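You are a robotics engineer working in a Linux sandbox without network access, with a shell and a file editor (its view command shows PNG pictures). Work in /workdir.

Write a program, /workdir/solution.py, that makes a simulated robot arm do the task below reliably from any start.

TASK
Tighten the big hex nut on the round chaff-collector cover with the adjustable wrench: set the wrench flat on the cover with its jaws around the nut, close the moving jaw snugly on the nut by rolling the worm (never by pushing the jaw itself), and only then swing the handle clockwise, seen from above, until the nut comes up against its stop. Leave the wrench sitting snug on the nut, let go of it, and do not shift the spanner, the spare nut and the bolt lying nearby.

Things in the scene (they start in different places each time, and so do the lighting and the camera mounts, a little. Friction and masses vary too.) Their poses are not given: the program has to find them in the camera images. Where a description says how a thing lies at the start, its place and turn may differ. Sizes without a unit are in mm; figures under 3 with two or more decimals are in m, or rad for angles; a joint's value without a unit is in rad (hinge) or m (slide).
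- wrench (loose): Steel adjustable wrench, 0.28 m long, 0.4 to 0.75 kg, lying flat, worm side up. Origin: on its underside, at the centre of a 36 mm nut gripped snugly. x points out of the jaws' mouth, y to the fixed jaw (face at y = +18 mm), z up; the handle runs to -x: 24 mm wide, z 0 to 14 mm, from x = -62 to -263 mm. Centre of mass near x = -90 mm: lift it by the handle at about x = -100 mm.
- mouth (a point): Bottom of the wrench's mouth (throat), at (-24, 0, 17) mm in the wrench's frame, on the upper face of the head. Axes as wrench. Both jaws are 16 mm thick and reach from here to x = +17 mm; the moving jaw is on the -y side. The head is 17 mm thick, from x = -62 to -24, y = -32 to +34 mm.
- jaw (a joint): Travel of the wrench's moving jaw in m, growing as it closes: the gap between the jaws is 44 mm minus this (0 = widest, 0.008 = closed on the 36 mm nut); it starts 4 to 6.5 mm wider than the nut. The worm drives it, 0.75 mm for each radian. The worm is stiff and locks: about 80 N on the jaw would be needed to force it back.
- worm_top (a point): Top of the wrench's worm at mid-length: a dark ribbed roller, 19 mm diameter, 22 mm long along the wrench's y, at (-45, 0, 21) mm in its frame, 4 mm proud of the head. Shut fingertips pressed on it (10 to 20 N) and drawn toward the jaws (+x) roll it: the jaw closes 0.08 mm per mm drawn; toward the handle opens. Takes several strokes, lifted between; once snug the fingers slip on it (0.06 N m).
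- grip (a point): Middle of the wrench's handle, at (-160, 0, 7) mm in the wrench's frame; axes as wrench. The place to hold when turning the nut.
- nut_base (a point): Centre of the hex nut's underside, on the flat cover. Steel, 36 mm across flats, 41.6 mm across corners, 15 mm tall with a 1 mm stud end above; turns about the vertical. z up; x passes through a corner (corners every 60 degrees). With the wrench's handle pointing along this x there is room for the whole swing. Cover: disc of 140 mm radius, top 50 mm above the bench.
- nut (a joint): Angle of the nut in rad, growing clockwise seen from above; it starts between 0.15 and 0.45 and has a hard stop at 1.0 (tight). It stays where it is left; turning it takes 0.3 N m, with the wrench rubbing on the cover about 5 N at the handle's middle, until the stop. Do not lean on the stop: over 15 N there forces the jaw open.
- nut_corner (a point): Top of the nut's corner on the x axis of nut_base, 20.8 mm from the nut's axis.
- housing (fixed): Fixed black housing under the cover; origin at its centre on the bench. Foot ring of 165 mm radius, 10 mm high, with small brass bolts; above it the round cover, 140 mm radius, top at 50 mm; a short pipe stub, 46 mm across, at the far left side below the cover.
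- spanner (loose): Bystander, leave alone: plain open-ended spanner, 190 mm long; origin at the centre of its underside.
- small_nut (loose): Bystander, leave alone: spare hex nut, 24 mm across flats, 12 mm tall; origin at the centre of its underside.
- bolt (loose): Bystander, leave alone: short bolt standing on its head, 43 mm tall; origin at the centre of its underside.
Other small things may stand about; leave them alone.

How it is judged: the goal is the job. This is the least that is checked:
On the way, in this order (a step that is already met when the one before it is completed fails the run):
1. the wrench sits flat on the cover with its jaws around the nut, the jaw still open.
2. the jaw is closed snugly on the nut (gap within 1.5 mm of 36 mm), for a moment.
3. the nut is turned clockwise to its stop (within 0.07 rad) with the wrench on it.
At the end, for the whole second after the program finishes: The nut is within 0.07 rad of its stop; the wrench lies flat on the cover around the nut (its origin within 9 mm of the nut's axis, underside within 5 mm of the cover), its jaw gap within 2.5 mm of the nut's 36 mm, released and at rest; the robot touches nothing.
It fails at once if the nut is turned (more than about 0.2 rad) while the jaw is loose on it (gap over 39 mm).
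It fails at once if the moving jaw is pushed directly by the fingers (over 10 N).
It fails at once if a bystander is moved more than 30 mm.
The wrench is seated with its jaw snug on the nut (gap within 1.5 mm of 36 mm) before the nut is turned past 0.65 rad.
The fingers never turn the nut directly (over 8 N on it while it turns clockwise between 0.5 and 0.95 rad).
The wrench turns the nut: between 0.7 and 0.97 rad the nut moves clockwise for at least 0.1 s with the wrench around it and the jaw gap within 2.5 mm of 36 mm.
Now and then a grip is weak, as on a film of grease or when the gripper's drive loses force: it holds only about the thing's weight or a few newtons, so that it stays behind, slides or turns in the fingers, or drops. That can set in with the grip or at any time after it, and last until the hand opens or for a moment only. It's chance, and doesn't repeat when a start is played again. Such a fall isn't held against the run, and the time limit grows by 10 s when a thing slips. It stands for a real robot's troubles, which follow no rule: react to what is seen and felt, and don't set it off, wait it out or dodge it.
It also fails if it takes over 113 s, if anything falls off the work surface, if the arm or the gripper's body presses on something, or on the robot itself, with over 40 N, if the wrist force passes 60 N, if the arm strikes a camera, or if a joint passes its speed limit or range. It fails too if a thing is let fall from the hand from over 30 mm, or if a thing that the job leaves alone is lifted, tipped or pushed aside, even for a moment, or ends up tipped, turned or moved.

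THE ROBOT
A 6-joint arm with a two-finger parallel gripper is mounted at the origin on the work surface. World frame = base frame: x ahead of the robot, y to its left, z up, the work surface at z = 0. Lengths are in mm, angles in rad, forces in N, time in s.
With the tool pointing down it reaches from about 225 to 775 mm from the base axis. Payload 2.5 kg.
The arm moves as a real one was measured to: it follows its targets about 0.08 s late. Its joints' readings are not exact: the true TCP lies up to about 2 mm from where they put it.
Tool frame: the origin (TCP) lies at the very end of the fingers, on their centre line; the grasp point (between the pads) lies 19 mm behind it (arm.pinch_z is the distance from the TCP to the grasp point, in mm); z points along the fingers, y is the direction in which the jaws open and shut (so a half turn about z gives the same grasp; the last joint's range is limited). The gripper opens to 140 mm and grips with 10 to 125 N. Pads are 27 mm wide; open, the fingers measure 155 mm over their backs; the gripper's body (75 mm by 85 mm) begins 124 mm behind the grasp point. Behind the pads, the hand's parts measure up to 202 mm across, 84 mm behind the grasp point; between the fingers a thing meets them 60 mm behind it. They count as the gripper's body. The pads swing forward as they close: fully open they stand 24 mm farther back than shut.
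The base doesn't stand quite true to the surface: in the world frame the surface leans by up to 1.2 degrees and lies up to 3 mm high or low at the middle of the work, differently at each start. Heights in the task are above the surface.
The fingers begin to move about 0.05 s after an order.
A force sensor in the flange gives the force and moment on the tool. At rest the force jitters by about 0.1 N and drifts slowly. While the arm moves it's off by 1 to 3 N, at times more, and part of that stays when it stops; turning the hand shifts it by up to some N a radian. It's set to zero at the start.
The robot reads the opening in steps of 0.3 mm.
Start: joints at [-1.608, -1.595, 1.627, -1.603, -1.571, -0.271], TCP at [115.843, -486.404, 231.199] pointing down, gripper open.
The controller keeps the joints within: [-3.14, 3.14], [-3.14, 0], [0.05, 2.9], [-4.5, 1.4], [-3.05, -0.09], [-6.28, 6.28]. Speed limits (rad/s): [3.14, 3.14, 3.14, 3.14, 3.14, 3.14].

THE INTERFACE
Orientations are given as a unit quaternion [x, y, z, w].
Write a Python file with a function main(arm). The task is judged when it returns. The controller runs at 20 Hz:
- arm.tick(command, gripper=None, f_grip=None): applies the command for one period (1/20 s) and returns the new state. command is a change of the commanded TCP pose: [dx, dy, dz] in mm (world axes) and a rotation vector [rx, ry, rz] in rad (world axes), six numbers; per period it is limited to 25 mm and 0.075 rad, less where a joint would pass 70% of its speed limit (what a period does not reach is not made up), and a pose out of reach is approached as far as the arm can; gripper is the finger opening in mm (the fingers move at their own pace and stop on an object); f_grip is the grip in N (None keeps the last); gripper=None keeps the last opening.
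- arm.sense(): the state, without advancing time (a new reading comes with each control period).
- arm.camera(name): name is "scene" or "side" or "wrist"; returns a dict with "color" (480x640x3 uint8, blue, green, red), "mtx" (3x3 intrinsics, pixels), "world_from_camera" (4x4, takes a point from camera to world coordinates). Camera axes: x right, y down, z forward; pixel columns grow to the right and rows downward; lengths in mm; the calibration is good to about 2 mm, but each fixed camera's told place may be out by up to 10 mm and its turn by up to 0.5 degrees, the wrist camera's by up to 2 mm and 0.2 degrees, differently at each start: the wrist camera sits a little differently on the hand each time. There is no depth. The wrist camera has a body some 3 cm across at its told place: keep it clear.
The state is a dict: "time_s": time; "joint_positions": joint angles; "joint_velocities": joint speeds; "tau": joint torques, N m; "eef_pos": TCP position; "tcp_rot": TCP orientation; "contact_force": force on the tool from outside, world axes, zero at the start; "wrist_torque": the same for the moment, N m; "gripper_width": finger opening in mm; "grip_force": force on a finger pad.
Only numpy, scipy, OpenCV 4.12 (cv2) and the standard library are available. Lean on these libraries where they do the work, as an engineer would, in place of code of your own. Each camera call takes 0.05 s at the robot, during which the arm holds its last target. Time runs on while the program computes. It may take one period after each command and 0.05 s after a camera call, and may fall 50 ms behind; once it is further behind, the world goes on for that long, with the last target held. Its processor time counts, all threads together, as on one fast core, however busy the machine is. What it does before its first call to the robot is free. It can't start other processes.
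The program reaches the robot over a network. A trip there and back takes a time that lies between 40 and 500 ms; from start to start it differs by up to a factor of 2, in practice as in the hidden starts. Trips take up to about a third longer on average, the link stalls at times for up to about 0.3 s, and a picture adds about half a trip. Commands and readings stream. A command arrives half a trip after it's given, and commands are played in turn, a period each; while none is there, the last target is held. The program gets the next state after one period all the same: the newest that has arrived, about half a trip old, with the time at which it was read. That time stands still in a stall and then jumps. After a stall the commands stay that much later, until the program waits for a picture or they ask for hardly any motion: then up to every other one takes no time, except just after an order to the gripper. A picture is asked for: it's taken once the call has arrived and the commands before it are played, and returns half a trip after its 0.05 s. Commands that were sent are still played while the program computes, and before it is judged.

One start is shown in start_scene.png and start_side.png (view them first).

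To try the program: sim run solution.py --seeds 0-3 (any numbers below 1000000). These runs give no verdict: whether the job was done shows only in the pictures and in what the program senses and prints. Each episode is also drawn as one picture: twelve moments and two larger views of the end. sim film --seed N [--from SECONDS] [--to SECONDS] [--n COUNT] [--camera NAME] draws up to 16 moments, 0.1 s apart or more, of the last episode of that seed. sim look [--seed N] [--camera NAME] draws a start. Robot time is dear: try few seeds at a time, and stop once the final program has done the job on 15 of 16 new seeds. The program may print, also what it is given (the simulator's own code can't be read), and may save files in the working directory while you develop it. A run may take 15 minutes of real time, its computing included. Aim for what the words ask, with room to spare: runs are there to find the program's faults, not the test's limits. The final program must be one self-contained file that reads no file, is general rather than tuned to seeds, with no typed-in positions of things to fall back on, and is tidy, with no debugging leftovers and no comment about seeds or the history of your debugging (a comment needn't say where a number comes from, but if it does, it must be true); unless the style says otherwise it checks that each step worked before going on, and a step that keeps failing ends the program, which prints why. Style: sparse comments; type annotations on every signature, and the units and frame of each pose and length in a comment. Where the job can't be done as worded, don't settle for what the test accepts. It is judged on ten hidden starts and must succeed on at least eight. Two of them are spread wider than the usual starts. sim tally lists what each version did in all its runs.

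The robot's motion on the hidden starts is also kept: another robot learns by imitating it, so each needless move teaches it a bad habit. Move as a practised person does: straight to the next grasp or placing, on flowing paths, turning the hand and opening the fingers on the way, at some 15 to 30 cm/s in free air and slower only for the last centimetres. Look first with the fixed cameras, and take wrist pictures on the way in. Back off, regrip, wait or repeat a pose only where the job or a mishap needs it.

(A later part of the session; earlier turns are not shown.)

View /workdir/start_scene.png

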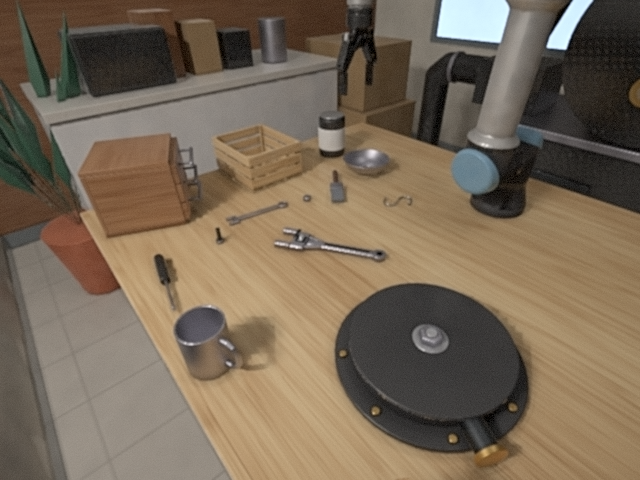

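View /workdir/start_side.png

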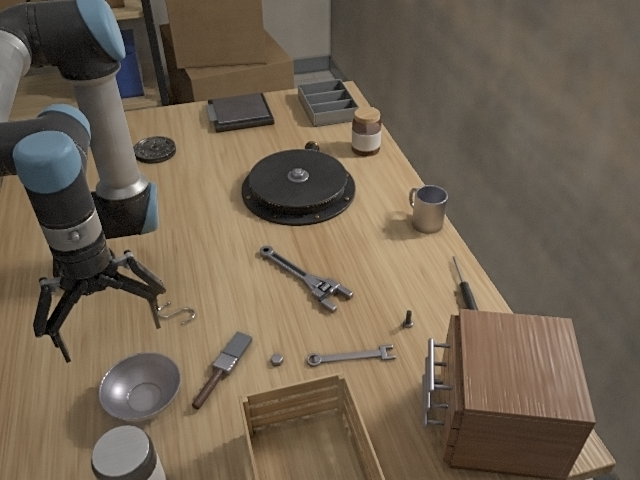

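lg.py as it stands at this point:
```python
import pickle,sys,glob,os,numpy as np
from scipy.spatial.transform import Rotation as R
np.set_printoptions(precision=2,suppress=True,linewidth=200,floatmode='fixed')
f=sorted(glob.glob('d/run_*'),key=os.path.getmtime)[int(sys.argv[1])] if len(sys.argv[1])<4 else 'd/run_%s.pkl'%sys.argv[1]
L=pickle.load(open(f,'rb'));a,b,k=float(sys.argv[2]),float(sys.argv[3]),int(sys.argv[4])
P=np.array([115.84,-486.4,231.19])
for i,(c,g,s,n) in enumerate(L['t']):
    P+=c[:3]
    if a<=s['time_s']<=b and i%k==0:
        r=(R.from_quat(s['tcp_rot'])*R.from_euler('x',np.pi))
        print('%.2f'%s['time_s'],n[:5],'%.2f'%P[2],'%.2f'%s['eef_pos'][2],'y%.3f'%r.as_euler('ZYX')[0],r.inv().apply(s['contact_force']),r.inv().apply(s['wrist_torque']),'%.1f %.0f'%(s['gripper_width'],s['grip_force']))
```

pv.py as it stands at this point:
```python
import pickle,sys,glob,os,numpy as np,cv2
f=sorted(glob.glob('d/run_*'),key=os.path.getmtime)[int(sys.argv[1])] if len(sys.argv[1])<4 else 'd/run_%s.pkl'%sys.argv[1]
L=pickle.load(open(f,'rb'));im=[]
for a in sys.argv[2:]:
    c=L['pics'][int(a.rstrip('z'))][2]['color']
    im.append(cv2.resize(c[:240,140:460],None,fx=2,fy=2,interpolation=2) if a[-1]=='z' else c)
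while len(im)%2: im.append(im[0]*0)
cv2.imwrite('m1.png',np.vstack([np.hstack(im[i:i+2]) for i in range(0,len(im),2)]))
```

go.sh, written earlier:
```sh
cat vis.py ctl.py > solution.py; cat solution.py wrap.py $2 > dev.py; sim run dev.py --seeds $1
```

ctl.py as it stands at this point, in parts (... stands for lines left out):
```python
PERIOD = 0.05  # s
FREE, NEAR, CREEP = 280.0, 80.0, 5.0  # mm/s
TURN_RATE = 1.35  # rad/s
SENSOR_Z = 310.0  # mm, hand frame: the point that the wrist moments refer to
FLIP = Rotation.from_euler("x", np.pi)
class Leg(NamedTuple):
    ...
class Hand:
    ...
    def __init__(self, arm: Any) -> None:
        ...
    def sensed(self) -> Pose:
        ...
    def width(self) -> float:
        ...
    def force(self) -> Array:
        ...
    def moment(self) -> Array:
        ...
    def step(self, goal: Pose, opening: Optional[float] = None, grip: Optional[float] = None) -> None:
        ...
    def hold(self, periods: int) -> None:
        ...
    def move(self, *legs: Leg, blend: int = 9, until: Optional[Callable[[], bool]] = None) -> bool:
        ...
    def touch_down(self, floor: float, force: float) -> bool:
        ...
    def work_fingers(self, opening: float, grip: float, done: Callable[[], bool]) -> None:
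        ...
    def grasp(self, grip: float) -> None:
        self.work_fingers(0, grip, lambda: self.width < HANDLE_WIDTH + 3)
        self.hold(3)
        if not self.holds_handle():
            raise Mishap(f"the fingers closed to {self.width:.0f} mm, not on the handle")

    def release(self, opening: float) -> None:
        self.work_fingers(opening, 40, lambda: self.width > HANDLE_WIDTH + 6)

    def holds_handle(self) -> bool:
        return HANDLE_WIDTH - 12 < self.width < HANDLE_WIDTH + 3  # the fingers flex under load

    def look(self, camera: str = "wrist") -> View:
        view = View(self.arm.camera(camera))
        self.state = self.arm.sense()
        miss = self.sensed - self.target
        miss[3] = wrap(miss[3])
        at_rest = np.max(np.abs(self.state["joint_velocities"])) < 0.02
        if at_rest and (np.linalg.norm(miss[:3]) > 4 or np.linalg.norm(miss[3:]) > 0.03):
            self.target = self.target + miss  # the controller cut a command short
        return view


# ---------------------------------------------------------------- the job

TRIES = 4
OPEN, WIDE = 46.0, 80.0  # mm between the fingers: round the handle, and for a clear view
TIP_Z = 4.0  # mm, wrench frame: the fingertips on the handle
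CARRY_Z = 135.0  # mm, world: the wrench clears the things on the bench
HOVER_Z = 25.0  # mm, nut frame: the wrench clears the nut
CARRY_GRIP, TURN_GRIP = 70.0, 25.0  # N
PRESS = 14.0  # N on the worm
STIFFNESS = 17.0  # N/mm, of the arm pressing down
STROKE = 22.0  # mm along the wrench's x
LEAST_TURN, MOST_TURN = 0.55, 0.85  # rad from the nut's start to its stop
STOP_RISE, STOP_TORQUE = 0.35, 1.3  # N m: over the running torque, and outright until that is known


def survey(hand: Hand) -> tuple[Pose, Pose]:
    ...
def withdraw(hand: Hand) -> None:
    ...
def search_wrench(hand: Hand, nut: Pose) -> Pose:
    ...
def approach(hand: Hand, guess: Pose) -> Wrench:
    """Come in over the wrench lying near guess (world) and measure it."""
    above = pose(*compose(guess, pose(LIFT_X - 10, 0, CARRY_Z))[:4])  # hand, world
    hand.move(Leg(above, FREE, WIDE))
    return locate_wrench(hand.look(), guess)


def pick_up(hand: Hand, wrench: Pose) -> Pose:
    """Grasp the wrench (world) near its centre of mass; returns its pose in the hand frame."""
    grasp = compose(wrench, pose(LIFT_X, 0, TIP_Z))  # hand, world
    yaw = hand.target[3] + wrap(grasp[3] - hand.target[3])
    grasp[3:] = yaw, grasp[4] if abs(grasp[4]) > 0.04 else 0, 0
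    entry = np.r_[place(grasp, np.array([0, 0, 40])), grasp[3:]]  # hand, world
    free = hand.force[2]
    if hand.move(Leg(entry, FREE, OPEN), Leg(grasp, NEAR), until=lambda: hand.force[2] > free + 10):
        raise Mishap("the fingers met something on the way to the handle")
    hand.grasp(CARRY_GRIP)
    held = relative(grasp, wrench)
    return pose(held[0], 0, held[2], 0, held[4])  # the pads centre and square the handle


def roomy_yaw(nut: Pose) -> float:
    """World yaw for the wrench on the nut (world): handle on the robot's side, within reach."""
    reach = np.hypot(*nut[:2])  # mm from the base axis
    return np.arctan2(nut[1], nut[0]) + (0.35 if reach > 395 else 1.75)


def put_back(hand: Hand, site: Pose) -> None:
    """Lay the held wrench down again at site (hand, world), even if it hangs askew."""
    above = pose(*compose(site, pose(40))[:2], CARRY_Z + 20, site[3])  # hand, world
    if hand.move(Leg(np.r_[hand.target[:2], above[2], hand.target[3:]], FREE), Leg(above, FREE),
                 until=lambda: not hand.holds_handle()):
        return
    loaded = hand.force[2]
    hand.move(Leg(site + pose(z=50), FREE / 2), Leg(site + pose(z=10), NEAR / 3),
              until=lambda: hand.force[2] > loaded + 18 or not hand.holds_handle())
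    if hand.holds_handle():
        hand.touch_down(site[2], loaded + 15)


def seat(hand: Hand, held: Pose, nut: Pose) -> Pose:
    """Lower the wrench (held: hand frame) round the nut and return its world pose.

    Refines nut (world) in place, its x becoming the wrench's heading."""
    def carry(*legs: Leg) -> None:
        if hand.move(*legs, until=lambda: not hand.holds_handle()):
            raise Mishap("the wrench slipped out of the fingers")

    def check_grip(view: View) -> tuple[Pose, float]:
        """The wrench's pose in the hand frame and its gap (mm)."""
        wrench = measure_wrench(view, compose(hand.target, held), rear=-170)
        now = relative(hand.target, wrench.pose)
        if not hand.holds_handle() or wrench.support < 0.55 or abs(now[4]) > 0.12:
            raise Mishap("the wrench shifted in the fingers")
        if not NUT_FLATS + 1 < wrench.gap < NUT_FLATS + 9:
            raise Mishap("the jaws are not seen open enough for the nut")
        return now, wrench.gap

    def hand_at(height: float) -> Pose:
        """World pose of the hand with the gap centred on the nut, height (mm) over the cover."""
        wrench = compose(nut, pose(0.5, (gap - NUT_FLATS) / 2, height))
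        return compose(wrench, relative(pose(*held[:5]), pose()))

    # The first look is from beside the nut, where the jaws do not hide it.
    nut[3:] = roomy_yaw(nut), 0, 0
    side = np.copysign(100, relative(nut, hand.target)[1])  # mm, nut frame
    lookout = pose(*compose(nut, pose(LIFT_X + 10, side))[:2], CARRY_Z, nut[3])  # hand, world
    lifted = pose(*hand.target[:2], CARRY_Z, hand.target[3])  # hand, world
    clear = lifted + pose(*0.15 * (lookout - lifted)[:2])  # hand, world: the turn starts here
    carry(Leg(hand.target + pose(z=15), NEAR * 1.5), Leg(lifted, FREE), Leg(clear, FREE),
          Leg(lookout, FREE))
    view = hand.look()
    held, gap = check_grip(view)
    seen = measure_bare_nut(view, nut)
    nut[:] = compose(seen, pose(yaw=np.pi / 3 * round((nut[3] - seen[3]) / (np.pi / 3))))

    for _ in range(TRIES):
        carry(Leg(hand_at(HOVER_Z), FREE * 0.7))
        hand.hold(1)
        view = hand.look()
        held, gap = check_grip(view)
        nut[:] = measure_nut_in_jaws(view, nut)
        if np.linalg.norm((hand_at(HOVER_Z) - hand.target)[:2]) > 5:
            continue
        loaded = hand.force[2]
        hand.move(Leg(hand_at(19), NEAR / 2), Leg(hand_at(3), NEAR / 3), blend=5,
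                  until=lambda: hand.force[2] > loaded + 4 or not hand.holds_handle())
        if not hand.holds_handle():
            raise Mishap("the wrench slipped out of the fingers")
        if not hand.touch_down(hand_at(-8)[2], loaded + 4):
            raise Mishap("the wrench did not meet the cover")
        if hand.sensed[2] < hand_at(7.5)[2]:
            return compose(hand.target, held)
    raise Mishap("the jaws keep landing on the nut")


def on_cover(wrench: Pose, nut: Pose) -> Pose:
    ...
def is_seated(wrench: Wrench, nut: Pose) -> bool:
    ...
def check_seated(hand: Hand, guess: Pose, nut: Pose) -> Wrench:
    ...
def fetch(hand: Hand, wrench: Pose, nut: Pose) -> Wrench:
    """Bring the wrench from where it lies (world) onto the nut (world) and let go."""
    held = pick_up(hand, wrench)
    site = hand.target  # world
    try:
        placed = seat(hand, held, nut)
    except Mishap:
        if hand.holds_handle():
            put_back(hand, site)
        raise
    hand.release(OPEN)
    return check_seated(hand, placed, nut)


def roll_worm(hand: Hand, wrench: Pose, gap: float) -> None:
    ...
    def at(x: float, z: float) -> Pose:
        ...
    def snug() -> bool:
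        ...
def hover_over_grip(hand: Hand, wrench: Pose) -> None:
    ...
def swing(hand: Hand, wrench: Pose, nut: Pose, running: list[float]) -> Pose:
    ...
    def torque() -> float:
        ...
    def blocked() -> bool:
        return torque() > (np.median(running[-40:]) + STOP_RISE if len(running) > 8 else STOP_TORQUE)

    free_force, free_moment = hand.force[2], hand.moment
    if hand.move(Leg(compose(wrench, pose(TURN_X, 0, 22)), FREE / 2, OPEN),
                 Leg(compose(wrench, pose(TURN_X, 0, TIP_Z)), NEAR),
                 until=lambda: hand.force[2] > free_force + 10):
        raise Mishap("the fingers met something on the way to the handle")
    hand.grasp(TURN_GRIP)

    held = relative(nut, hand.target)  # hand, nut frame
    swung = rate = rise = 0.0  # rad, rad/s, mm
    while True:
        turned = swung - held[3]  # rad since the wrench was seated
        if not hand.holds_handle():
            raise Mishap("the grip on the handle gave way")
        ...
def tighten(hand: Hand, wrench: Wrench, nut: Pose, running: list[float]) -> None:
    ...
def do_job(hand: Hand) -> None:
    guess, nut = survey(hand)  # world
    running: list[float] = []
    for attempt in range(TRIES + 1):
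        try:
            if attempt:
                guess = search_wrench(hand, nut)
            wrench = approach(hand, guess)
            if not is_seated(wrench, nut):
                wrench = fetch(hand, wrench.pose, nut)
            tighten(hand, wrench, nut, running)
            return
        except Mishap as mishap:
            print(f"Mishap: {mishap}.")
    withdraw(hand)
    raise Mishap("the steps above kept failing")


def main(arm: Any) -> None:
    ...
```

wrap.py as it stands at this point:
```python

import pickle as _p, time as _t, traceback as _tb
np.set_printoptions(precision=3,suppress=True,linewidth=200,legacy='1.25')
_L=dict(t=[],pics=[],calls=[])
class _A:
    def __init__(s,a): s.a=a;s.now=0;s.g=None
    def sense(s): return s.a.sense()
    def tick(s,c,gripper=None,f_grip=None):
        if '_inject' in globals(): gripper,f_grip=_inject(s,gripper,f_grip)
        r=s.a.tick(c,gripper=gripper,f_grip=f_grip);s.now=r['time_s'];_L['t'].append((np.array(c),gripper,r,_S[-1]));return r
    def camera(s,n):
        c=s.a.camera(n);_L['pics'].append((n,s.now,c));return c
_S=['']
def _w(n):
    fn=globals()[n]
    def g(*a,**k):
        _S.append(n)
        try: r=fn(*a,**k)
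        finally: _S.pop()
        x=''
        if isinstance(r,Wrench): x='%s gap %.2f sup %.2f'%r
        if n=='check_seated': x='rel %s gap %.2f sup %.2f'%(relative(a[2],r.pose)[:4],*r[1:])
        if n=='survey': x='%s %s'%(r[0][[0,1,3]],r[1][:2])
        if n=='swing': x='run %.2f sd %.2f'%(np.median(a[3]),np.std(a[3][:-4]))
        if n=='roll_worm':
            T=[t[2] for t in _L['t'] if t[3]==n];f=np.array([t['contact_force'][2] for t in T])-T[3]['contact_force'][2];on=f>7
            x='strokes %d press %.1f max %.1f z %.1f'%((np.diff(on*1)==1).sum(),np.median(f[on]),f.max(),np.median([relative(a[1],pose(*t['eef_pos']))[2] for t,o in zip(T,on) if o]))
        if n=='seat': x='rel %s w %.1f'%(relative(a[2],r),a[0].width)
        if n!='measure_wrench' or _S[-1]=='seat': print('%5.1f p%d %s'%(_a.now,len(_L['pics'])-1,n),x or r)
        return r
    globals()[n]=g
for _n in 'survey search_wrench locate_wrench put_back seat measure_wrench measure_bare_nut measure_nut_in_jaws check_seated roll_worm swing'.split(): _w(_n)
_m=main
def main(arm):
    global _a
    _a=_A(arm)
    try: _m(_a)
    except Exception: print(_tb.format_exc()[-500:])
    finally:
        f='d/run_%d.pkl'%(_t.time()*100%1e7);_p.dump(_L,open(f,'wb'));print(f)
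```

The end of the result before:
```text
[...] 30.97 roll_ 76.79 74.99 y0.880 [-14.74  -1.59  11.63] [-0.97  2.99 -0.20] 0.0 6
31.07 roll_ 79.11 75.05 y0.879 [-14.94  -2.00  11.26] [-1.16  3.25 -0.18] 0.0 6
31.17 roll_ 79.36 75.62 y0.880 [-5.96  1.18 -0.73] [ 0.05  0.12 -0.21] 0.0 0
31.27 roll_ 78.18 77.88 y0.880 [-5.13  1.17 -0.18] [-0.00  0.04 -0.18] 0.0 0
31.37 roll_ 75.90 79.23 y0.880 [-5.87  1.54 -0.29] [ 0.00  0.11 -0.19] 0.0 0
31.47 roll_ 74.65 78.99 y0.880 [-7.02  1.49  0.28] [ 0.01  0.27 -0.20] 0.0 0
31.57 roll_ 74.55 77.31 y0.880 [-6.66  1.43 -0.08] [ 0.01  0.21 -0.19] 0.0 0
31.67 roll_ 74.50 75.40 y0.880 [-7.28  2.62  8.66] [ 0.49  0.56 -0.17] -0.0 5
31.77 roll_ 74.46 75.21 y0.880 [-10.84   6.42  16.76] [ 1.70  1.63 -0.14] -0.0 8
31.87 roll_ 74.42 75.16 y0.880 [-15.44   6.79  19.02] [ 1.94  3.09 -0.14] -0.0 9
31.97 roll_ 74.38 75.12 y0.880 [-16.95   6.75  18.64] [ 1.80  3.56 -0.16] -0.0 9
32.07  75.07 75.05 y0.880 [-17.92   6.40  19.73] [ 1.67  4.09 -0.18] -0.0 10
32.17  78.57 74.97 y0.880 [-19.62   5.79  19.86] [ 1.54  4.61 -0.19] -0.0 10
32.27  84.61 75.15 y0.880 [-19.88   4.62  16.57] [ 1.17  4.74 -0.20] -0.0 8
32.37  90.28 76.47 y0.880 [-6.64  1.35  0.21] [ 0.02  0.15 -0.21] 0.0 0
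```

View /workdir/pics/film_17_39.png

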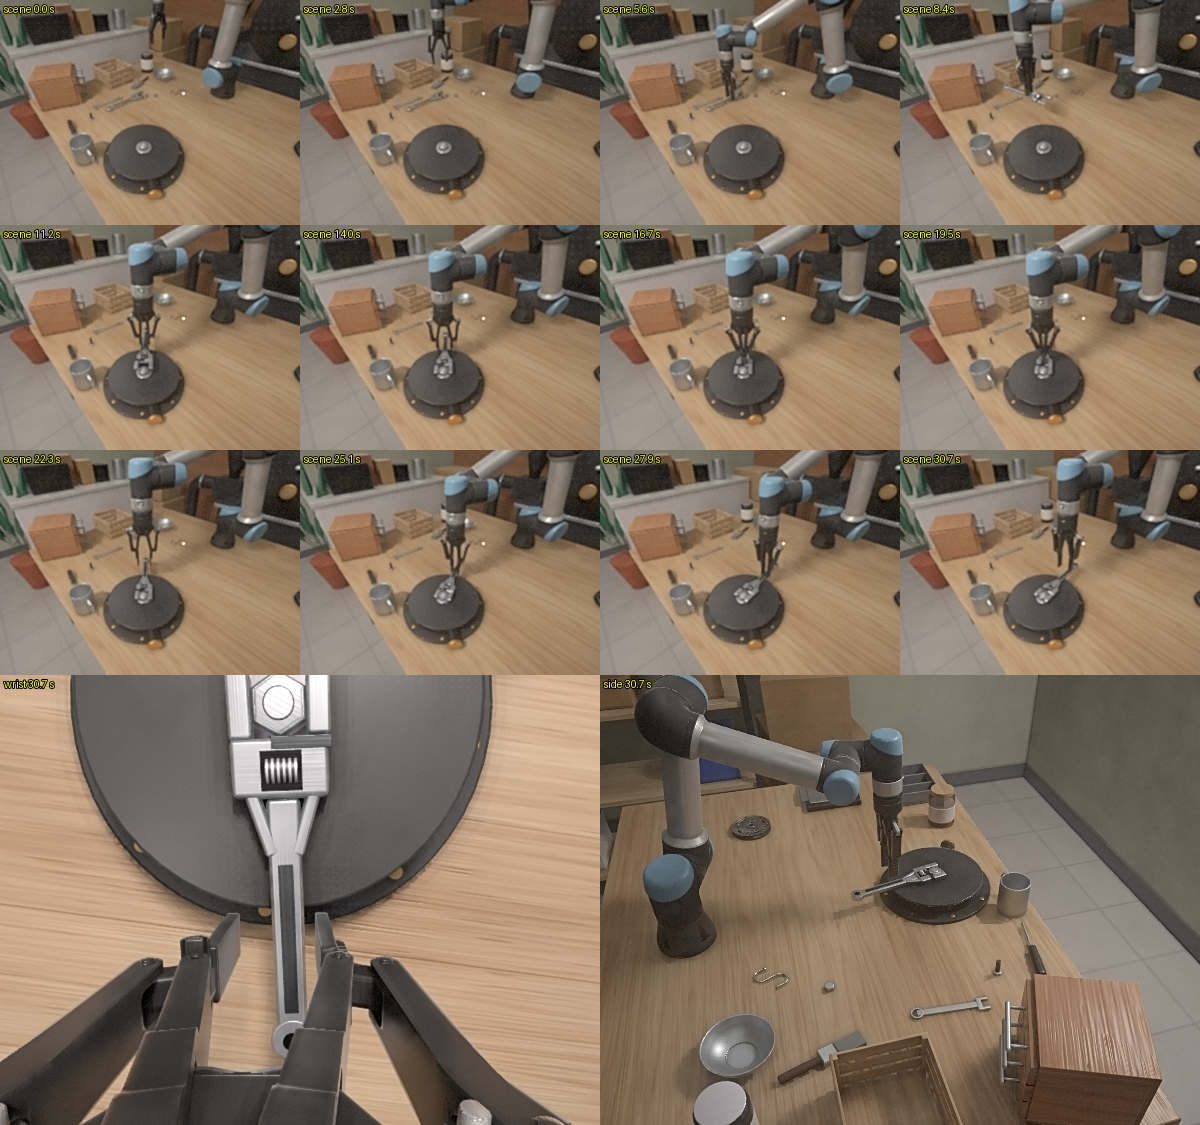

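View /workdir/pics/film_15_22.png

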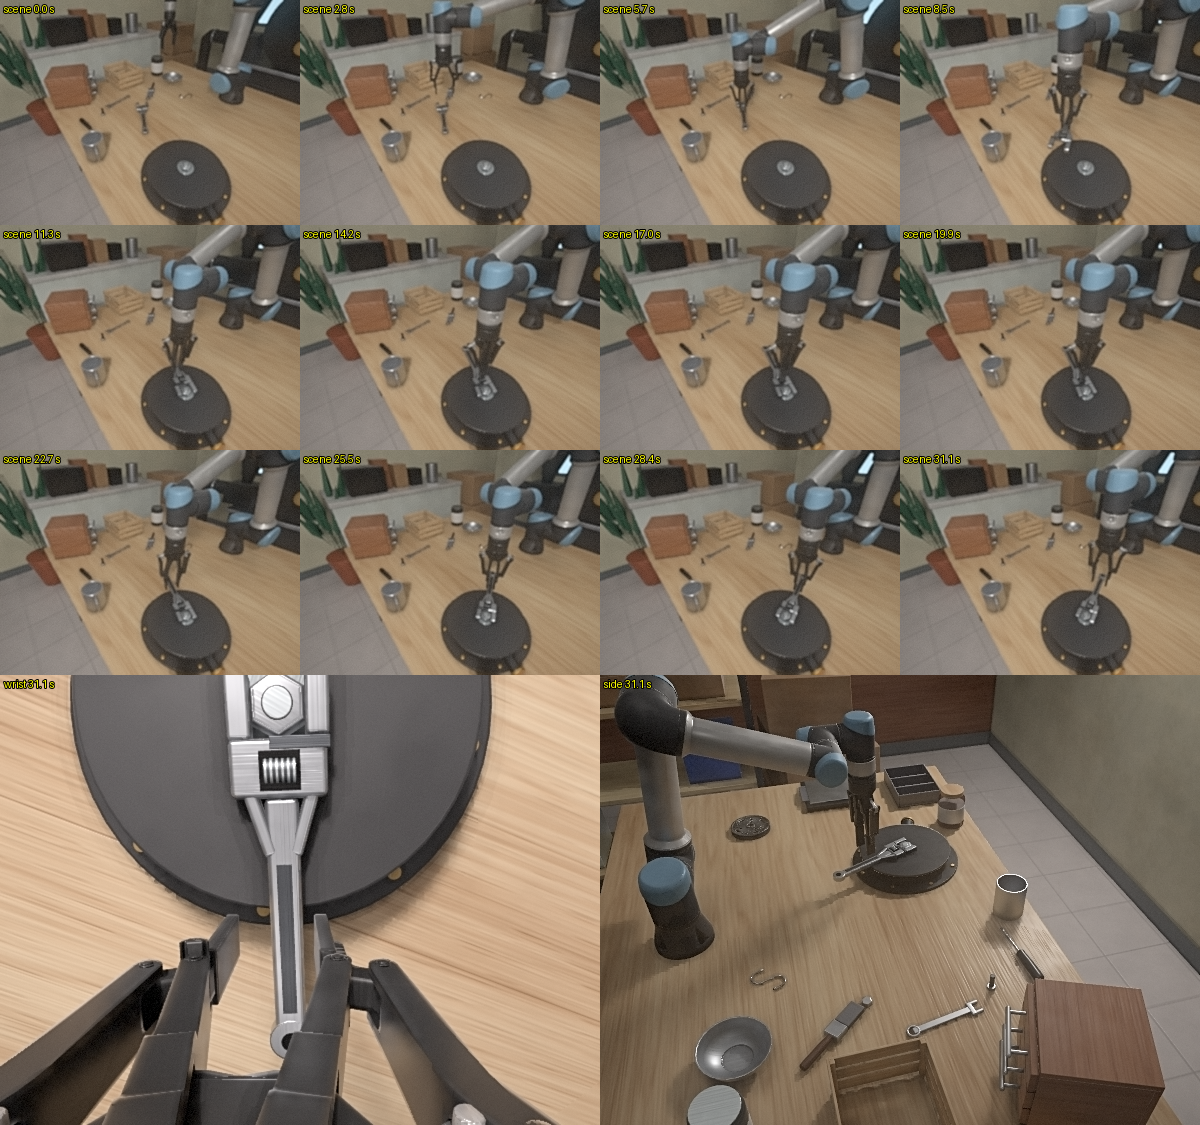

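```bash
cd /workdir; python3 - <<'E'
s=open('ctl.py').read()
a=s.index("    # The first look is from beside");b=s.index("    view = hand.look()\n    held, gap = check_grip(view)\n    seen")
s=s[:a]+s[b:]
s=s.replace('''    def carry(*legs: Leg) -> None:
        if hand.move(*legs, until=lambda: not hand.holds_handle()):
            raise Mishap("the wrench slipped out of the fingers")

''','')
s=s.replace('''        carry(Leg(hand_at(HOVER_Z), FREE * 0.7))
''','''        hand.move(Leg(hand_at(HOVER_Z), FREE * 0.7), until=lambda: not hand.holds_handle())
        hand.require_handle()
''')
s=s.replace('''loaded + 4 or not hand.holds_handle())
        if not hand.holds_handle():
            raise Mishap("the wrench slipped out of the fingers")
''','''loaded + 4 or grip_is_weak(hand))
        hand.require_handle()
''').replace('''did not meet the cover")
''','''did not meet the cover")
        hand.require_handle()
''').replace('''        if not hand.holds_handle():
            raise Mishap("the grip on the handle gave way")
''','''        hand.require_handle()
''').replace('''        if not self.holds_handle():
            raise Mishap(f"the fingers closed to {self.width:.0f} mm, not on the handle")
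''','''        self.require_handle()
''').replace('''    def look(self''','''    def require_handle(self) -> None:
        if not self.holds_handle():
            raise Mishap(f"the handle is not in the fingers (opening {self.width:.0f} mm)")

    def look(self''').replace("round((nut[3] - seen[3])","round((roomy_yaw(nut) - seen[3])").replace("measure_bare_nut(view, nut)","measure_bare_nut(view, pose(*nut[:3], roomy_yaw(nut)))")
s=s.replace('''def put_back(''','''def grip_is_weak(hand: Hand) -> bool:
    return hand.state["grip_force"] < 0.6 * CARRY_GRIP


def carry(hand: Hand, nut: Pose) -> None:
    """Lift the grasped wrench to beside the nut (world), where the jaws do not hide the nut."""
    def barely_lifted() -> bool:
        return hand.target[2] < site[2] + 12

    site = hand.target  # world
    heading = pose(*nut[:3], roomy_yaw(nut))  # world
    side = np.copysign(100, relative(heading, site)[1])  # mm, heading's y
    lookout = pose(*compose(heading, pose(LIFT_X + 10, side))[:2], CARRY_Z, heading[3])  # hand, world
    lifted = pose(*site[:2], CARRY_Z, site[3])  # hand, world
    clear = lifted + pose(*0.15 * (lookout - lifted)[:2])  # hand, world: the turn starts here
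    for _ in range(TRIES):
        if not hand.move(Leg(site + pose(z=15), NEAR * 1.5), Leg(lifted, FREE), Leg(clear, FREE),
                         Leg(lookout, FREE),
                         until=lambda: grip_is_weak(hand) if barely_lifted() else not hand.holds_handle()):
            return
        hand.require_handle()
        print("Mishap: the grip is weak; taking hold again.")
        hand.release(OPEN)
        hand.move(Leg(site, NEAR / 2), blend=3)
        hand.grasp(CARRY_GRIP)
    raise Mishap("the grip stays weak")


def put_back(''').replace('''    try:
        placed = seat''','''    try:
        carry(hand, nut)
        placed = seat''').replace("range(TRIES + 1)","range(TRIES + 2)").replace("PRESS = 14.0","PRESS = 13.5")
open('ctl.py','w').write(s)
E
sed -i 's/ put_back seat/ put_back carry seat/' wrap.py
cat > inj.tpl <<'E'
_I=dict(n=0,nut=None)
_sv=survey
def survey(h):
    r=_sv(h);_I['nut']=r[1].copy();_I['h']=h;return r
def _inject(s,g,f):
    if 'h' not in _I: return g,f
    h=_I['h'];d=np.linalg.norm(h.target[:2]-_I['nut'][:2]);z=h.target[2]
    if _I['n']==0 and _S[-1] in('carry','seat') and COND: _I['n']=1;return 34,f
    if 0<_I['n']<4:
        _I['n']+=1
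        if _I['n']==4: return 0,f
    return g,f
E
i=0; for p in "3:d<260" "4:d<190" "5:_S[-1]=='seat' and z<100"; do sed "s/COND/${p#*:}/" inj.tpl > inj.py; bash go.sh ${p%%:*} inj.py; done
```

```text
seed 3: ran (46.49 s, 0.77 s of it while the program computed)
  peaks (forces smoothed over 0.04 s; joint_speed as a share of its limit): {'wrist_N': 21.08, 'joint_speed': 0.31}
  printed:
      0.0 p0 survey [ 626.762 -164.787    0.967] [476.  78.]
      2.7 p1 locate_wrench [ 620.67  -154.123   -3.975    0.981    0.001    0.   ] gap 42.33 sup 1.00
    Mishap: the grip is weak; taking hold again.
    Mishap: the handle is not in the fingers (opening 0 mm).
     14.8 p3 search_wrench [588.218 -89.857   0.      0.757   0.      0.   ]
     16.7 p4 locate_wrench [581.404 -74.921  -4.383   0.782  -0.001   0.   ] gap 42.33 sup 1.00
    Mishap: the grip is weak; taking hold again.
     21.6 p4 carry None
     21.6 p5 measure_wrench [534.193  -3.63  130.979   0.517  -0.003   0.   ] gap 42.29 sup 0.92
     21.6 p5 measure_bare_nut [468.569 103.512  45.523   0.18   -0.009   0.002]
     23.3 p6 measure_wrench [467.918 106.88   70.98    0.178  -0.01    0.002] gap 42.33 sup 0.92
     23.3 p6 measure_nut_in_jaws [472.153 104.428  45.523   0.18   -0.009   0.002]
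     25.4 p6 seat rel [ 0.47   3.161 -0.5   -0.     0.     0.   ] w 19.6
     25.8 p7 check_seated rel [ 1.244  2.662  1.145 -0.002] gap 42.30 sup 0.97
     34.0 p7 roll_worm strokes 4 press 14.3 max 20.4 z 20.7
     35.1 p8 check_seated rel [ 2.426  0.63   0.981 -0.013] gap 36.07 sup 1.00
     43.9 p8 swing run 0.44 sd 0.04
     44.6 p9 check_seated rel [ 3.589 -2.099  0.831 -0.829] gap 36.08 sup 1.00
    The nut is at its stop and the wrench sits snug on it.
    d/run_1951190.pkl
seed 3 drawn, picture: /workdir/pics/film_18_3.png
1 run
seed 4: ran (35.27 s, 0.68 s of it while the program computed)
  peaks (forces smoothed over 0.04 s; joint_speed as a share of its limit): {'wrist_N': 21.37, 'joint_speed': 0.38}
  printed:
      0.0 p0 survey [ 561.434 -177.301    1.394] [600. 194.]
      2.9 p1 locate_wrench [ 564.467 -180.214    0.62     1.405    0.012    0.   ] gap 41.40 sup 1.00
    Mishap: the handle is not in the fingers (opening 33 mm).
      7.5 p3 search_wrench [689.312   5.483   0.      0.302   0.      0.   ]
      9.4 p4 locate_wrench [692.407   9.478   0.056   0.354   0.013  -0.   ] gap 41.40 sup 1.00
     13.0 p4 carry None
     13.0 p5 measure_wrench [668.965 120.918 126.443   0.66    0.011   0.   ] gap 41.10 sup 0.90
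     13.0 p5 measure_bare_nut [602.424 198.377  47.958   0.875   0.018   0.008]
     14.4 p6 measure_wrench [600.689 201.467  73.056   0.879   0.016   0.009] gap 41.09 sup 0.90
     14.4 p6 measure_nut_in_jaws [603.854 199.238  47.958   0.875   0.018   0.008]
     16.8 p6 seat rel [ 0.593  2.504 -2.249 -0.     0.     0.   ] w 19.6
     17.2 p7 check_seated rel [ 1.203  1.725  0.168 -0.002] gap 41.17 sup 0.94
     24.8 p7 roll_worm strokes 4 press 15.2 max 17.3 z 22.5
     25.9 p8 check_seated rel [ 3.104  0.984 -0.073 -0.01 ] gap 35.77 sup 1.00
     32.7 p8 swing run 0.41 sd 0.02
     33.4 p9 check_seated rel [ 4.447 -2.173  0.472 -0.681] gap 35.96 sup 1.00
    The nut is at its stop and the wrench sits snug on it.
    d/run_1956296.pkl
seed 4 drawn, picture: /workdir/pics/film_19_4.png
1 run
seed 5: ran (38.38 s, 0.62 s of it while the program computed)
  peaks (forces smoothed over 0.04 s; joint_speed as a share of its limit): {'wrist_N': 19.53, 'joint_speed': 0.34}
  printed:
      0.0 p0 survey [ 541.97  -451.22    -1.973] [628. 214.]
      2.6 p1 locate_wrench [ 544.1   -456.747   -6.792   -1.96     0.012   -0.   ] gap 41.21 sup 1.00
      8.1 p1 carry None
      8.1 p2 measure_wrench [698.044 141.336 126.5     0.673   0.01    0.   ] gap 39.88 sup 0.90
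      8.1 p2 measure_bare_nut [625.761 200.239  51.768   1.122  -0.009   0.009]
    Mishap: the handle is not in the fingers (opening 27 mm).
     10.1 p5 search_wrench [617.836 188.672  50.      1.107   0.      0.   ]
     12.2 p6 locate_wrench [616.457 189.202  49.691   1.111   0.001   0.   ] gap 40.27 sup 0.94
     15.6 p6 carry None
     15.6 p7 measure_wrench [694.38  128.037 130.885   0.664  -0.003   0.   ] gap 39.94 sup 0.87
     15.6 p7 measure_bare_nut [625.415 200.405  51.377   1.12   -0.007   0.009]
     16.9 p8 measure_wrench [624.979 201.572  77.661   1.112  -0.026   0.009] gap 39.99 sup 0.88
     16.9 p8 measure_nut_in_jaws [626.047 201.375  51.377   1.12   -0.007   0.009]
     19.1 p8 seat rel [ 0.467  1.955 -1.5    0.     0.     0.   ] w 19.9
     19.5 p9 check_seated rel [ 0.726  1.781 -0.218  0.002] gap 39.98 sup 0.94
     25.9 p9 roll_worm strokes 3 press 14.5 max 15.5 z 22.1
     27.0 p10 check_seated rel [ 3.101  0.789 -0.502 -0.006] gap 35.89 sup 0.95
     35.8 p10 swing run 0.48 sd 0.02
     36.6 p11 check_seated rel [ 3.011 -3.365  0.357 -0.843] gap 35.90 sup 1.00
    The nut is at its stop and the wrench sits snug on it.
    d/run_1961855.pkl
seed 5 drawn, picture: /workdir/pics/film_20_5.png
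1 run
```

```bash
cd /workdir; python3 lg.py 1951190 4.6 14.6 3; python3 pv.py 1961855 1z 3 5 6z; cp m1.png m2.png; python3 pv.py 1956296 2 3 4 5
```

View /workdir/m2.png

View /workdir/m1.png

```text
4.66  0.07 0.07 y0.981 [-1.83  1.33  0.09] [0.01 0.03 0.01] 46.0 0
4.81  0.07 0.63 y0.981 [-1.26  0.08  4.39] [-0.32 -0.10 -0.02] 19.6 71
4.96  0.07 0.62 y0.981 [-1.60  1.34  5.68] [ 0.13 -0.03 -0.02] 19.6 71
5.11 carry 1.71 0.59 y0.981 [-1.75  1.39  5.75] [ 0.13 -0.03 -0.03] 19.6 71
5.26 carry 13.33 0.65 y0.981 [-1.50  0.40  3.57] [-0.19 -0.04 -0.02] 19.6 71
5.41 carry 42.62 2.07 y0.981 [-1.83  0.82 -6.95] [-0.01  0.01 -0.00] 19.6 70
5.56 carry 81.70 15.39 y0.981 [-1.54  0.11 -8.28] [-0.03  0.03  0.01] 19.6 70
5.71 carry 117.32 46.04 y0.981 [-1.23  2.02 -5.47] [0.00 0.03 0.00] 19.6 70
5.85 carry 133.57 83.10 y0.981 [-2.15  0.98 -6.07] [-0.04  0.05 -0.00] 19.6 70
6.01 carry 135.00 119.17 y0.981 [-3.13  0.03 -4.91] [-0.32  0.15  0.01] 19.6 70
6.16 carry 135.00 133.37 y0.964 [-3.49 -1.08 -4.70] [-0.27  0.13  0.01] 19.6 70
6.31 carry 135.00 134.53 y0.899 [-1.86  1.82 -6.25] [-0.05  0.04  0.01] 19.6 70
6.46 carry 135.00 135.06 y0.803 [-2.01 -0.35 -0.24] [0.00 0.03 0.00] 33.9 0
6.61 carry 135.00 135.07 y0.702 [-1.28  0.19  0.80] [-0.00  0.03  0.00] 3.3 0
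6.76 carry 135.00 135.20 y0.630 [-0.89  2.06 -0.29] [ 0.25  0.01 -0.00] 0.0 0
6.91 carry 135.00 135.15 y0.618 [-2.07  0.35 -0.45] [ 0.02  0.04 -0.00] 18.3 0
7.06 carry 133.79 135.03 y0.617 [-2.05  0.27 -0.36] [-0.00  0.04 -0.00] 46.0 0
7.21 carry 130.18 135.00 y0.617 [-2.09  0.57 -0.35] [ 0.02  0.04 -0.00] 46.0 0
7.32 carry 126.56 134.25 y0.620 [-2.34  1.09 -0.27] [ 0.05  0.03 -0.01] 46.0 0
7.51 carry 122.95 129.86 y0.631 [-1.63  0.03 -0.90] [-0.08  0.03  0.01] 46.0 0
7.66 carry 119.34 127.17 y0.638 [-2.12  0.92 -0.11] [ 0.02  0.02 -0.00] 46.0 0
7.81 carry 115.72 123.58 y0.648 [-2.62  0.50 -0.05] [-0.00  0.04 -0.01] 46.0 0
7.96 carry 112.11 119.95 y0.658 [-2.02  1.07  0.10] [0.01 0.03 0.00] 46.0 0
8.11 carry 108.49 116.33 y0.667 [-2.06  0.71  0.38] [0.01 0.04 0.00] 46.0 0
8.26 carry 104.88 112.72 y0.677 [-2.20  1.78 -0.01] [0.00 0.03 0.01] 46.0 0
8.41 carry 101.27 109.09 y0.687 [-2.21  0.44 -0.06] [0.00 0.03 0.00] 46.0 0
8.56 carry 97.65 105.49 y0.697 [-1.42  0.77 -0.55] [0.01 0.03 0.01] 46.0 0
8.70 carry 94.04 102.10 y0.706 [-1.84  1.22 -0.08] [0.01 0.03 0.01] 46.0 0
8.86 carry 90.42 98.29 y0.716 [-1.96  1.04 -0.58] [0.02 0.03 0.01] 46.0 0
9.01 carry 86.81 94.66 y0.726 [-1.70  0.59 -0.38] [0.01 0.02 0.00] 46.0 0
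9.16 carry 83.20 91.07 y0.736 [-1.96  0.99 -0.10] [0.01 0.04 0.00] 46.0 0
9.31 carry 79.58 87.44 y0.746 [-2.36  1.21  0.09] [0.01 0.03 0.00] 46.0 0
9.46 carry 75.97 83.82 y0.755 [-2.22  1.18 -0.03] [0.01 0.03 0.01] 46.0 0
9.61 carry 72.35 80.20 y0.765 [-2.20  1.13  0.01] [0.00 0.03 0.00] 46.0 0
9.76 carry 68.74 76.58 y0.775 [-1.81  1.10  0.40] [0.00 0.03 0.00] 46.0 0
9.91 carry 65.13 73.00 y0.785 [-1.93  1.01  0.33] [0.01 0.03 0.01] 46.0 0
10.06 carry 61.51 69.35 y0.794 [-1.61  1.63 -0.43] [0.02 0.02 0.00] 46.0 0
10.21 carry 57.90 65.76 y0.804 [-1.98  1.14 -0.22] [0.01 0.04 0.01] 46.0 0
10.36 carry 54.28 62.16 y0.814 [-2.44  1.12 -0.34] [0.02 0.04 0.01] 46.0 0
10.51 carry 50.67 58.52 y0.824 [-2.00  1.67  0.24] [0.02 0.03 0.00] 46.0 0
10.65 carry 47.06 55.13 y0.833 [-2.26  1.63 -1.09] [0.02 0.03 0.01] 46.0 0
10.81 carry 43.44 51.27 y0.843 [-1.83  1.56 -0.31] [0.01 0.03 0.01] 46.0 0
10.96 carry 39.83 47.68 y0.853 [-1.93  1.57 -0.22] [0.02 0.04 0.00] 46.0 0
11.10 carry 36.21 44.26 y0.862 [-1.70  1.11 -0.27] [0.01 0.03 0.01] 46.0 0
11.26 carry 32.60 40.44 y0.872 [-1.89  1.45 -0.54] [0.02 0.04 0.00] 46.0 0
11.41 carry 28.99 36.83 y0.882 [-1.66  1.45 -0.29] [0.02 0.03 0.00] 46.0 0
11.56 carry 25.37 33.21 y0.892 [-1.87  1.49 -0.18] [0.01 0.04 0.00] 46.0 0
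11.70 carry 21.76 29.78 y0.901 [-2.07  1.39 -0.19] [0.00 0.04 0.01] 46.0 0
11.86 carry 18.14 25.98 y0.911 [-1.58  1.27 -0.77] [0.02 0.03 0.01] 46.0 0
12.00 carry 14.53 22.59 y0.921 [-1.47  1.40 -0.45] [0.01 0.03 0.02] 46.0 0
12.15 carry 10.92 18.96 y0.930 [-1.92  1.32 -0.14] [0.02 0.04 0.01] 46.0 0
12.31 carry 7.30 15.18 y0.941 [-1.93  1.58 -0.02] [0.01 0.03 0.01] 46.0 0
12.46 carry 3.69 11.53 y0.951 [-1.97  1.35 -0.60] [0.02 0.03 0.01] 46.0 0
12.61 carry 0.38 7.92 y0.960 [-1.75  1.29 -0.57] [0.01 0.03 0.01] 46.0 0
12.76 carry 0.07 4.30 y0.970 [-2.02  1.45 -0.29] [0.02 0.03 0.01] 46.0 0
12.91 carry 0.07 0.89 y0.979 [-1.50  0.83 -0.86] [-0.03  0.05  0.00] 46.0 0
13.06 carry 0.07 0.04 y0.981 [-1.83  1.36 -0.70] [0.02 0.03 0.01] 25.8 0
13.21 carry 0.07 0.05 y0.981 [-1.66  1.54 -0.28] [0.02 0.03 0.01] 0.0 0
13.36 searc 0.07 0.07 y0.981 [-1.77  1.36 -0.43] [0.02 0.03 0.00] 0.0 0
13.50 searc 0.07 0.07 y0.981 [-1.81  1.33 -0.62] [0.01 0.03 0.01] 0.0 0
13.66 searc 0.07 0.09 y0.981 [-1.69  1.47 -0.51] [0.02 0.04 0.01] 32.9 0
13.81 searc 1.16 0.10 y0.981 [-1.97  1.44 -0.51] [0.01 0.03 0.01] 46.0 0
13.95 searc 7.10 0.10 y0.981 [-1.71  1.42 -0.56] [0.02 0.03 0.01] 46.0 0
14.11 searc 19.82 0.86 y0.981 [-1.70  1.75 -1.00] [0.02 0.04 0.01] 46.0 0
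14.26 searc 46.62 5.77 y0.981 [-2.03  1.43 -1.58] [0.02 0.03 0.00] 46.0 0
14.41 searc 83.92 17.15 y0.981 [-1.92  0.84 -1.72] [ 0.01  0.04 -0.00] 46.0 0
14.56 searc 118.06 41.18 y0.981 [-2.51  0.74 -2.01] [0.02 0.04 0.00] 46.0 0
```

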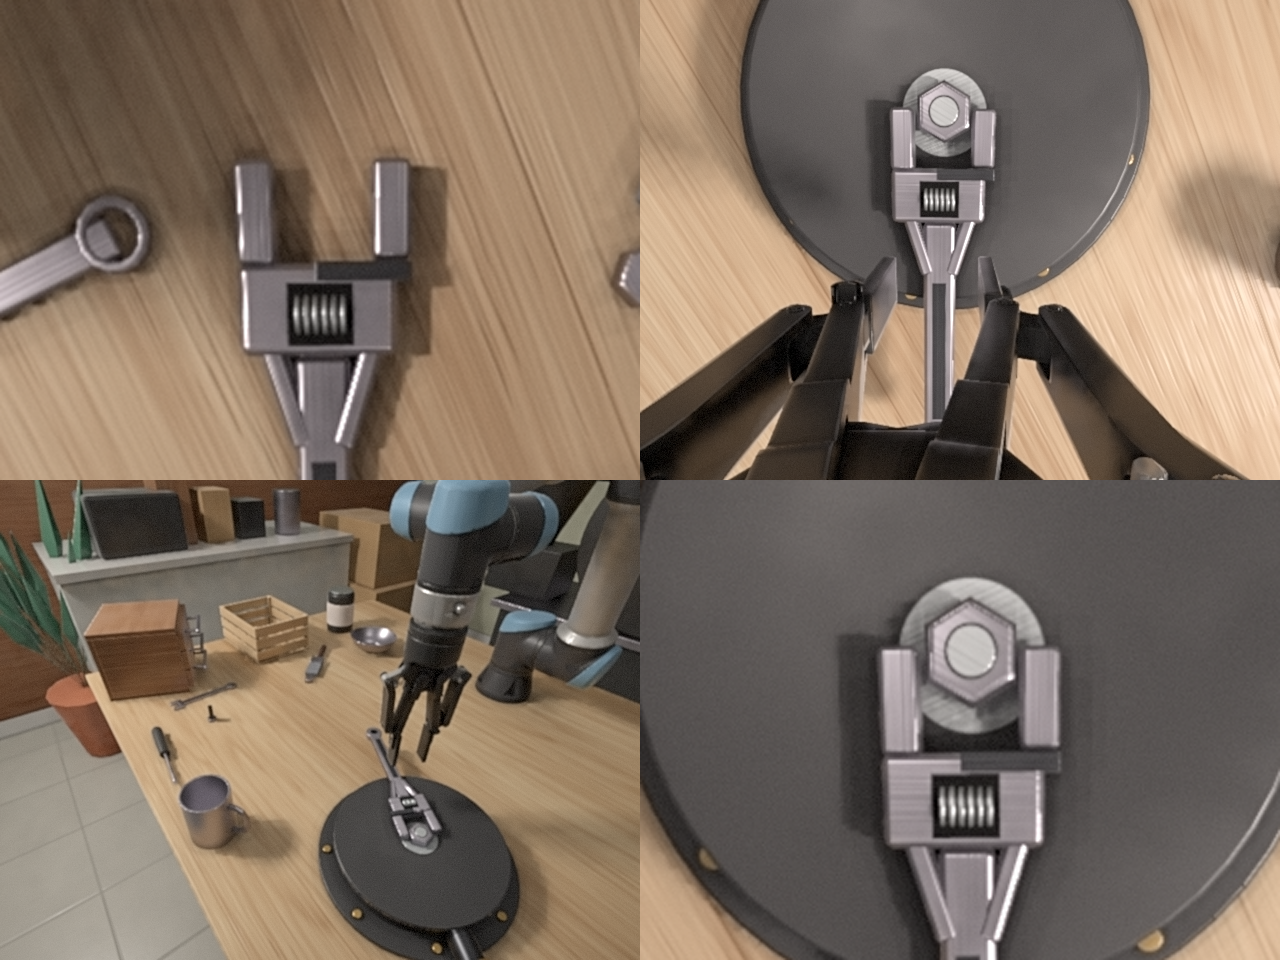

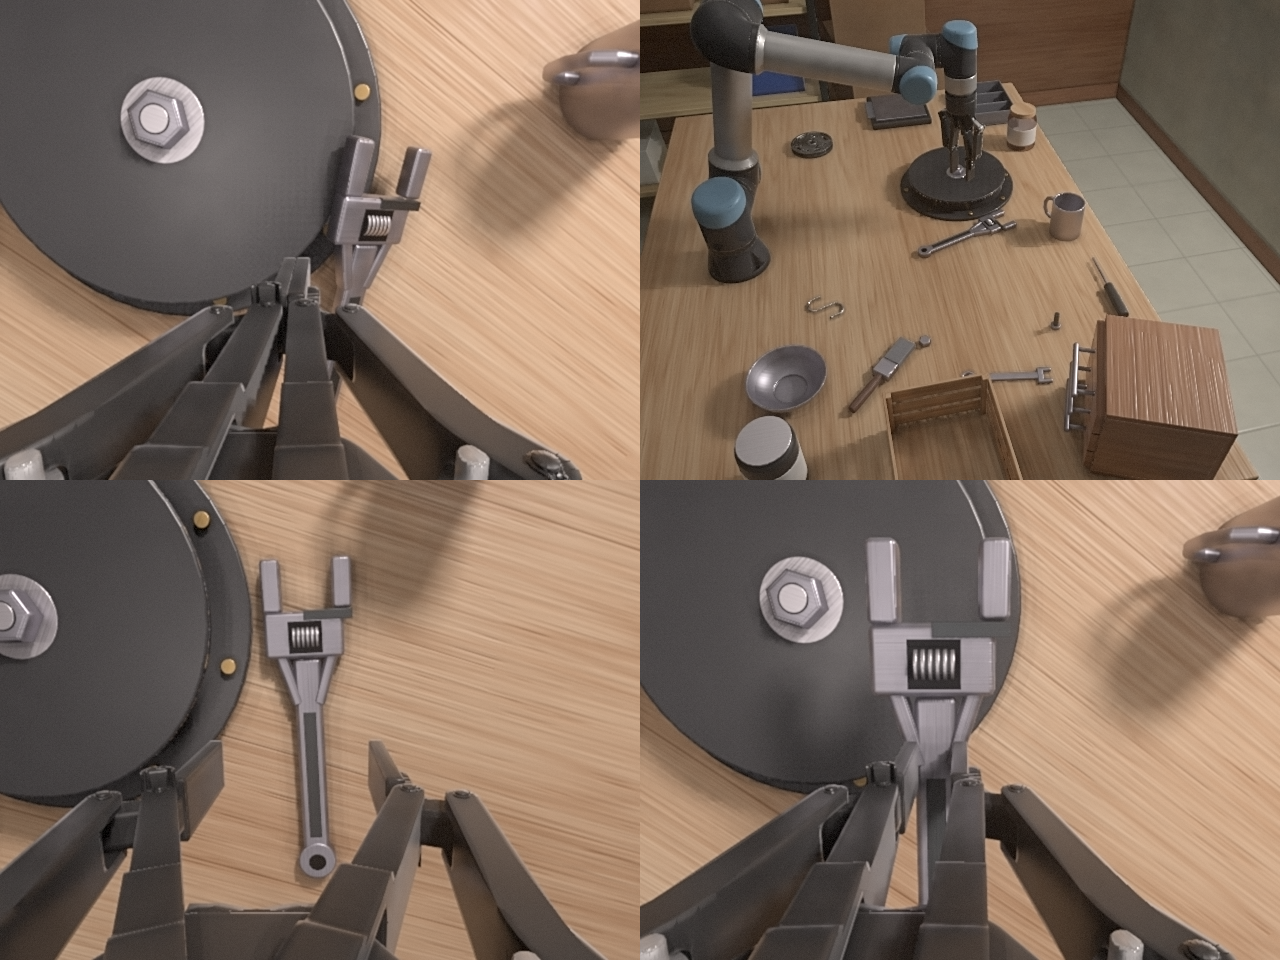

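```bash
cd /workdir; python3 - <<'E'
s=open('ctl.py').read()
s=s.replace('''        hand.require_handle()
        print("Mishap: the grip is weak''','''        if not barely_lifted():
            raise Mishap("the wrench slipped out of the fingers")
        print("Mishap: the grip is weak''')
s=s.replace('''    except Mishap:
        if hand.holds''','''    except Mishap:
        hand.hold(3)  # empty fingers have shut by then
        if hand.holds''')
a=s.index("def pick_up");b=s.index("    hand.grasp(CARRY_GRIP)\n    held = rel")
s=s[:a]+'''def pick_up(hand: Hand, wrench: Pose, nut: Pose) -> Pose:
    """Grasp the wrench near its centre of mass (wrench, nut: world); returns it in the hand frame."""
    grasp = compose(wrench, pose(LIFT_X, 0, TIP_Z))  # hand, world
    yaw = hand.target[3] + wrap(grasp[3] - hand.target[3])
    grasp[3:] = yaw, grasp[4] if abs(grasp[4]) > 0.04 else 0, 0
    radius = np.linalg.norm((grasp - nut)[:2])  # mm from the nut's axis
    creep = 0.0  # mm of descent to feel through, where a finger may meet the cover's edge or foot
    if radius < 200:
        creep = max(10, nut[2] + 5 - grasp[2]) if radius < 170 else 10
    free = hand.force[2]
    if hand.move(Leg(grasp + pose(z=creep + 40), FREE, NARROW if creep else OPEN),
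                 Leg(grasp + pose(z=creep), NEAR), until=lambda: hand.force[2] > free + 10):
        raise Mishap("the fingers met something on the way to the handle")
    if creep and hand.touch_down(grasp[2], free + 4):
        hand.move(Leg(hand.target + pose(z=2.5), NEAR / 3), blend=3)
'''+s[b:]
s=s.replace("held = relative(grasp, wrench)","held = relative(hand.target, wrench)").replace("OPEN, WIDE = 46.0, 80.0  # mm between the fingers: round the handle, and for a clear view","NARROW, OPEN, WIDE = 36.0, 46.0, 80.0  # mm between the fingers")
open('ctl.py','w').write(s)
E
cat > inj2.py <<'E'
_I=dict(n=0)
_c=carry
def carry(h,nut):
    _I['n']+=1
    if _I['n']==1:
        p=compose(pose(*nut[:2],0,0.9),pose(-195,25,135))
        h.move(Leg(h.target+pose(z=130),FREE),Leg(p,FREE),Leg(p-pose(z=45),FREE));h.release(OPEN);h.hold(5)
        raise Mishap('injected lean')
    _c(h,nut)
E
cat > inj3.py <<'E'
_I=dict(n=0)
_c=carry
def carry(h,nut):
    _I['n']+=1
    _c(h,nut)
    if _I['n']==1: raise Mishap('injected shift')
E
bash go.sh 7 inj2.py; bash go.sh 18 inj3.py
```

```text
seed 7: ran (4.52 s, 0.22 s of it while the program computed)
  peaks (forces smoothed over 0.04 s; joint_speed as a share of its limit): {'wrist_N': 1.47, 'joint_speed': 0.27}
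  printed:
      0.0 p0 survey [ 652.587 -225.339    0.984] [640. 150.]
      2.7 p1 locate_wrench [ 655.663 -232.231   -3.176    0.987    0.      -0.   ] gap 41.53 sup 1.00
    Traceback (most recent call last):
      File "/workdir/dev.py", line 785, in main
        try: _m(_a)
             ~~^^^^
      File "/workdir/dev.py", line 745, in main
        do_job(Hand(arm))
        ~~~~~~^^^^^^^^^^^
      File "/workdir/dev.py", line 734, in do_job
        wrench = fetch(hand, wrench.pose, nut)
      File "/workdir/dev.py", line 606, in fetch
        held = pick_up(hand, wrench)
    TypeError: pick_up() missing 1 required positional argument: 'nut'
    
    d/run_1975653.pkl
seed 7 drawn, picture: /workdir/pics/film_21_7.png
1 run
seed 18: ran (4.64 s, 0.21 s of it while the program computed)
  peaks (forces smoothed over 0.04 s; joint_speed as a share of its limit): {'wrist_N': 3.56, 'joint_speed': 0.28}
  printed:
      0.0 p0 survey [ 661.853 -165.825    1.279] [444.  46.]
      2.8 p1 locate_wrench [ 657.24  -186.284    2.021    1.3      0.003    0.   ] gap 42.32 sup 1.00
    Traceback (most recent call last):
      File "/workdir/dev.py", line 785, in main
        try: _m(_a)
             ~~^^^^
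      File "/workdir/dev.py", line 745, in main
        do_job(Hand(arm))
        ~~~~~~^^^^^^^^^^^
      File "/workdir/dev.py", line 734, in do_job
        wrench = fetch(hand, wrench.pose, nut)
      File "/workdir/dev.py", line 606, in fetch
        held = pick_up(hand, wrench)
    TypeError: pick_up() missing 1 required positional argument: 'nut'
    
    d/run_1976439.pkl
seed 18 drawn, picture: /workdir/pics/film_22_18.png
1 run
```

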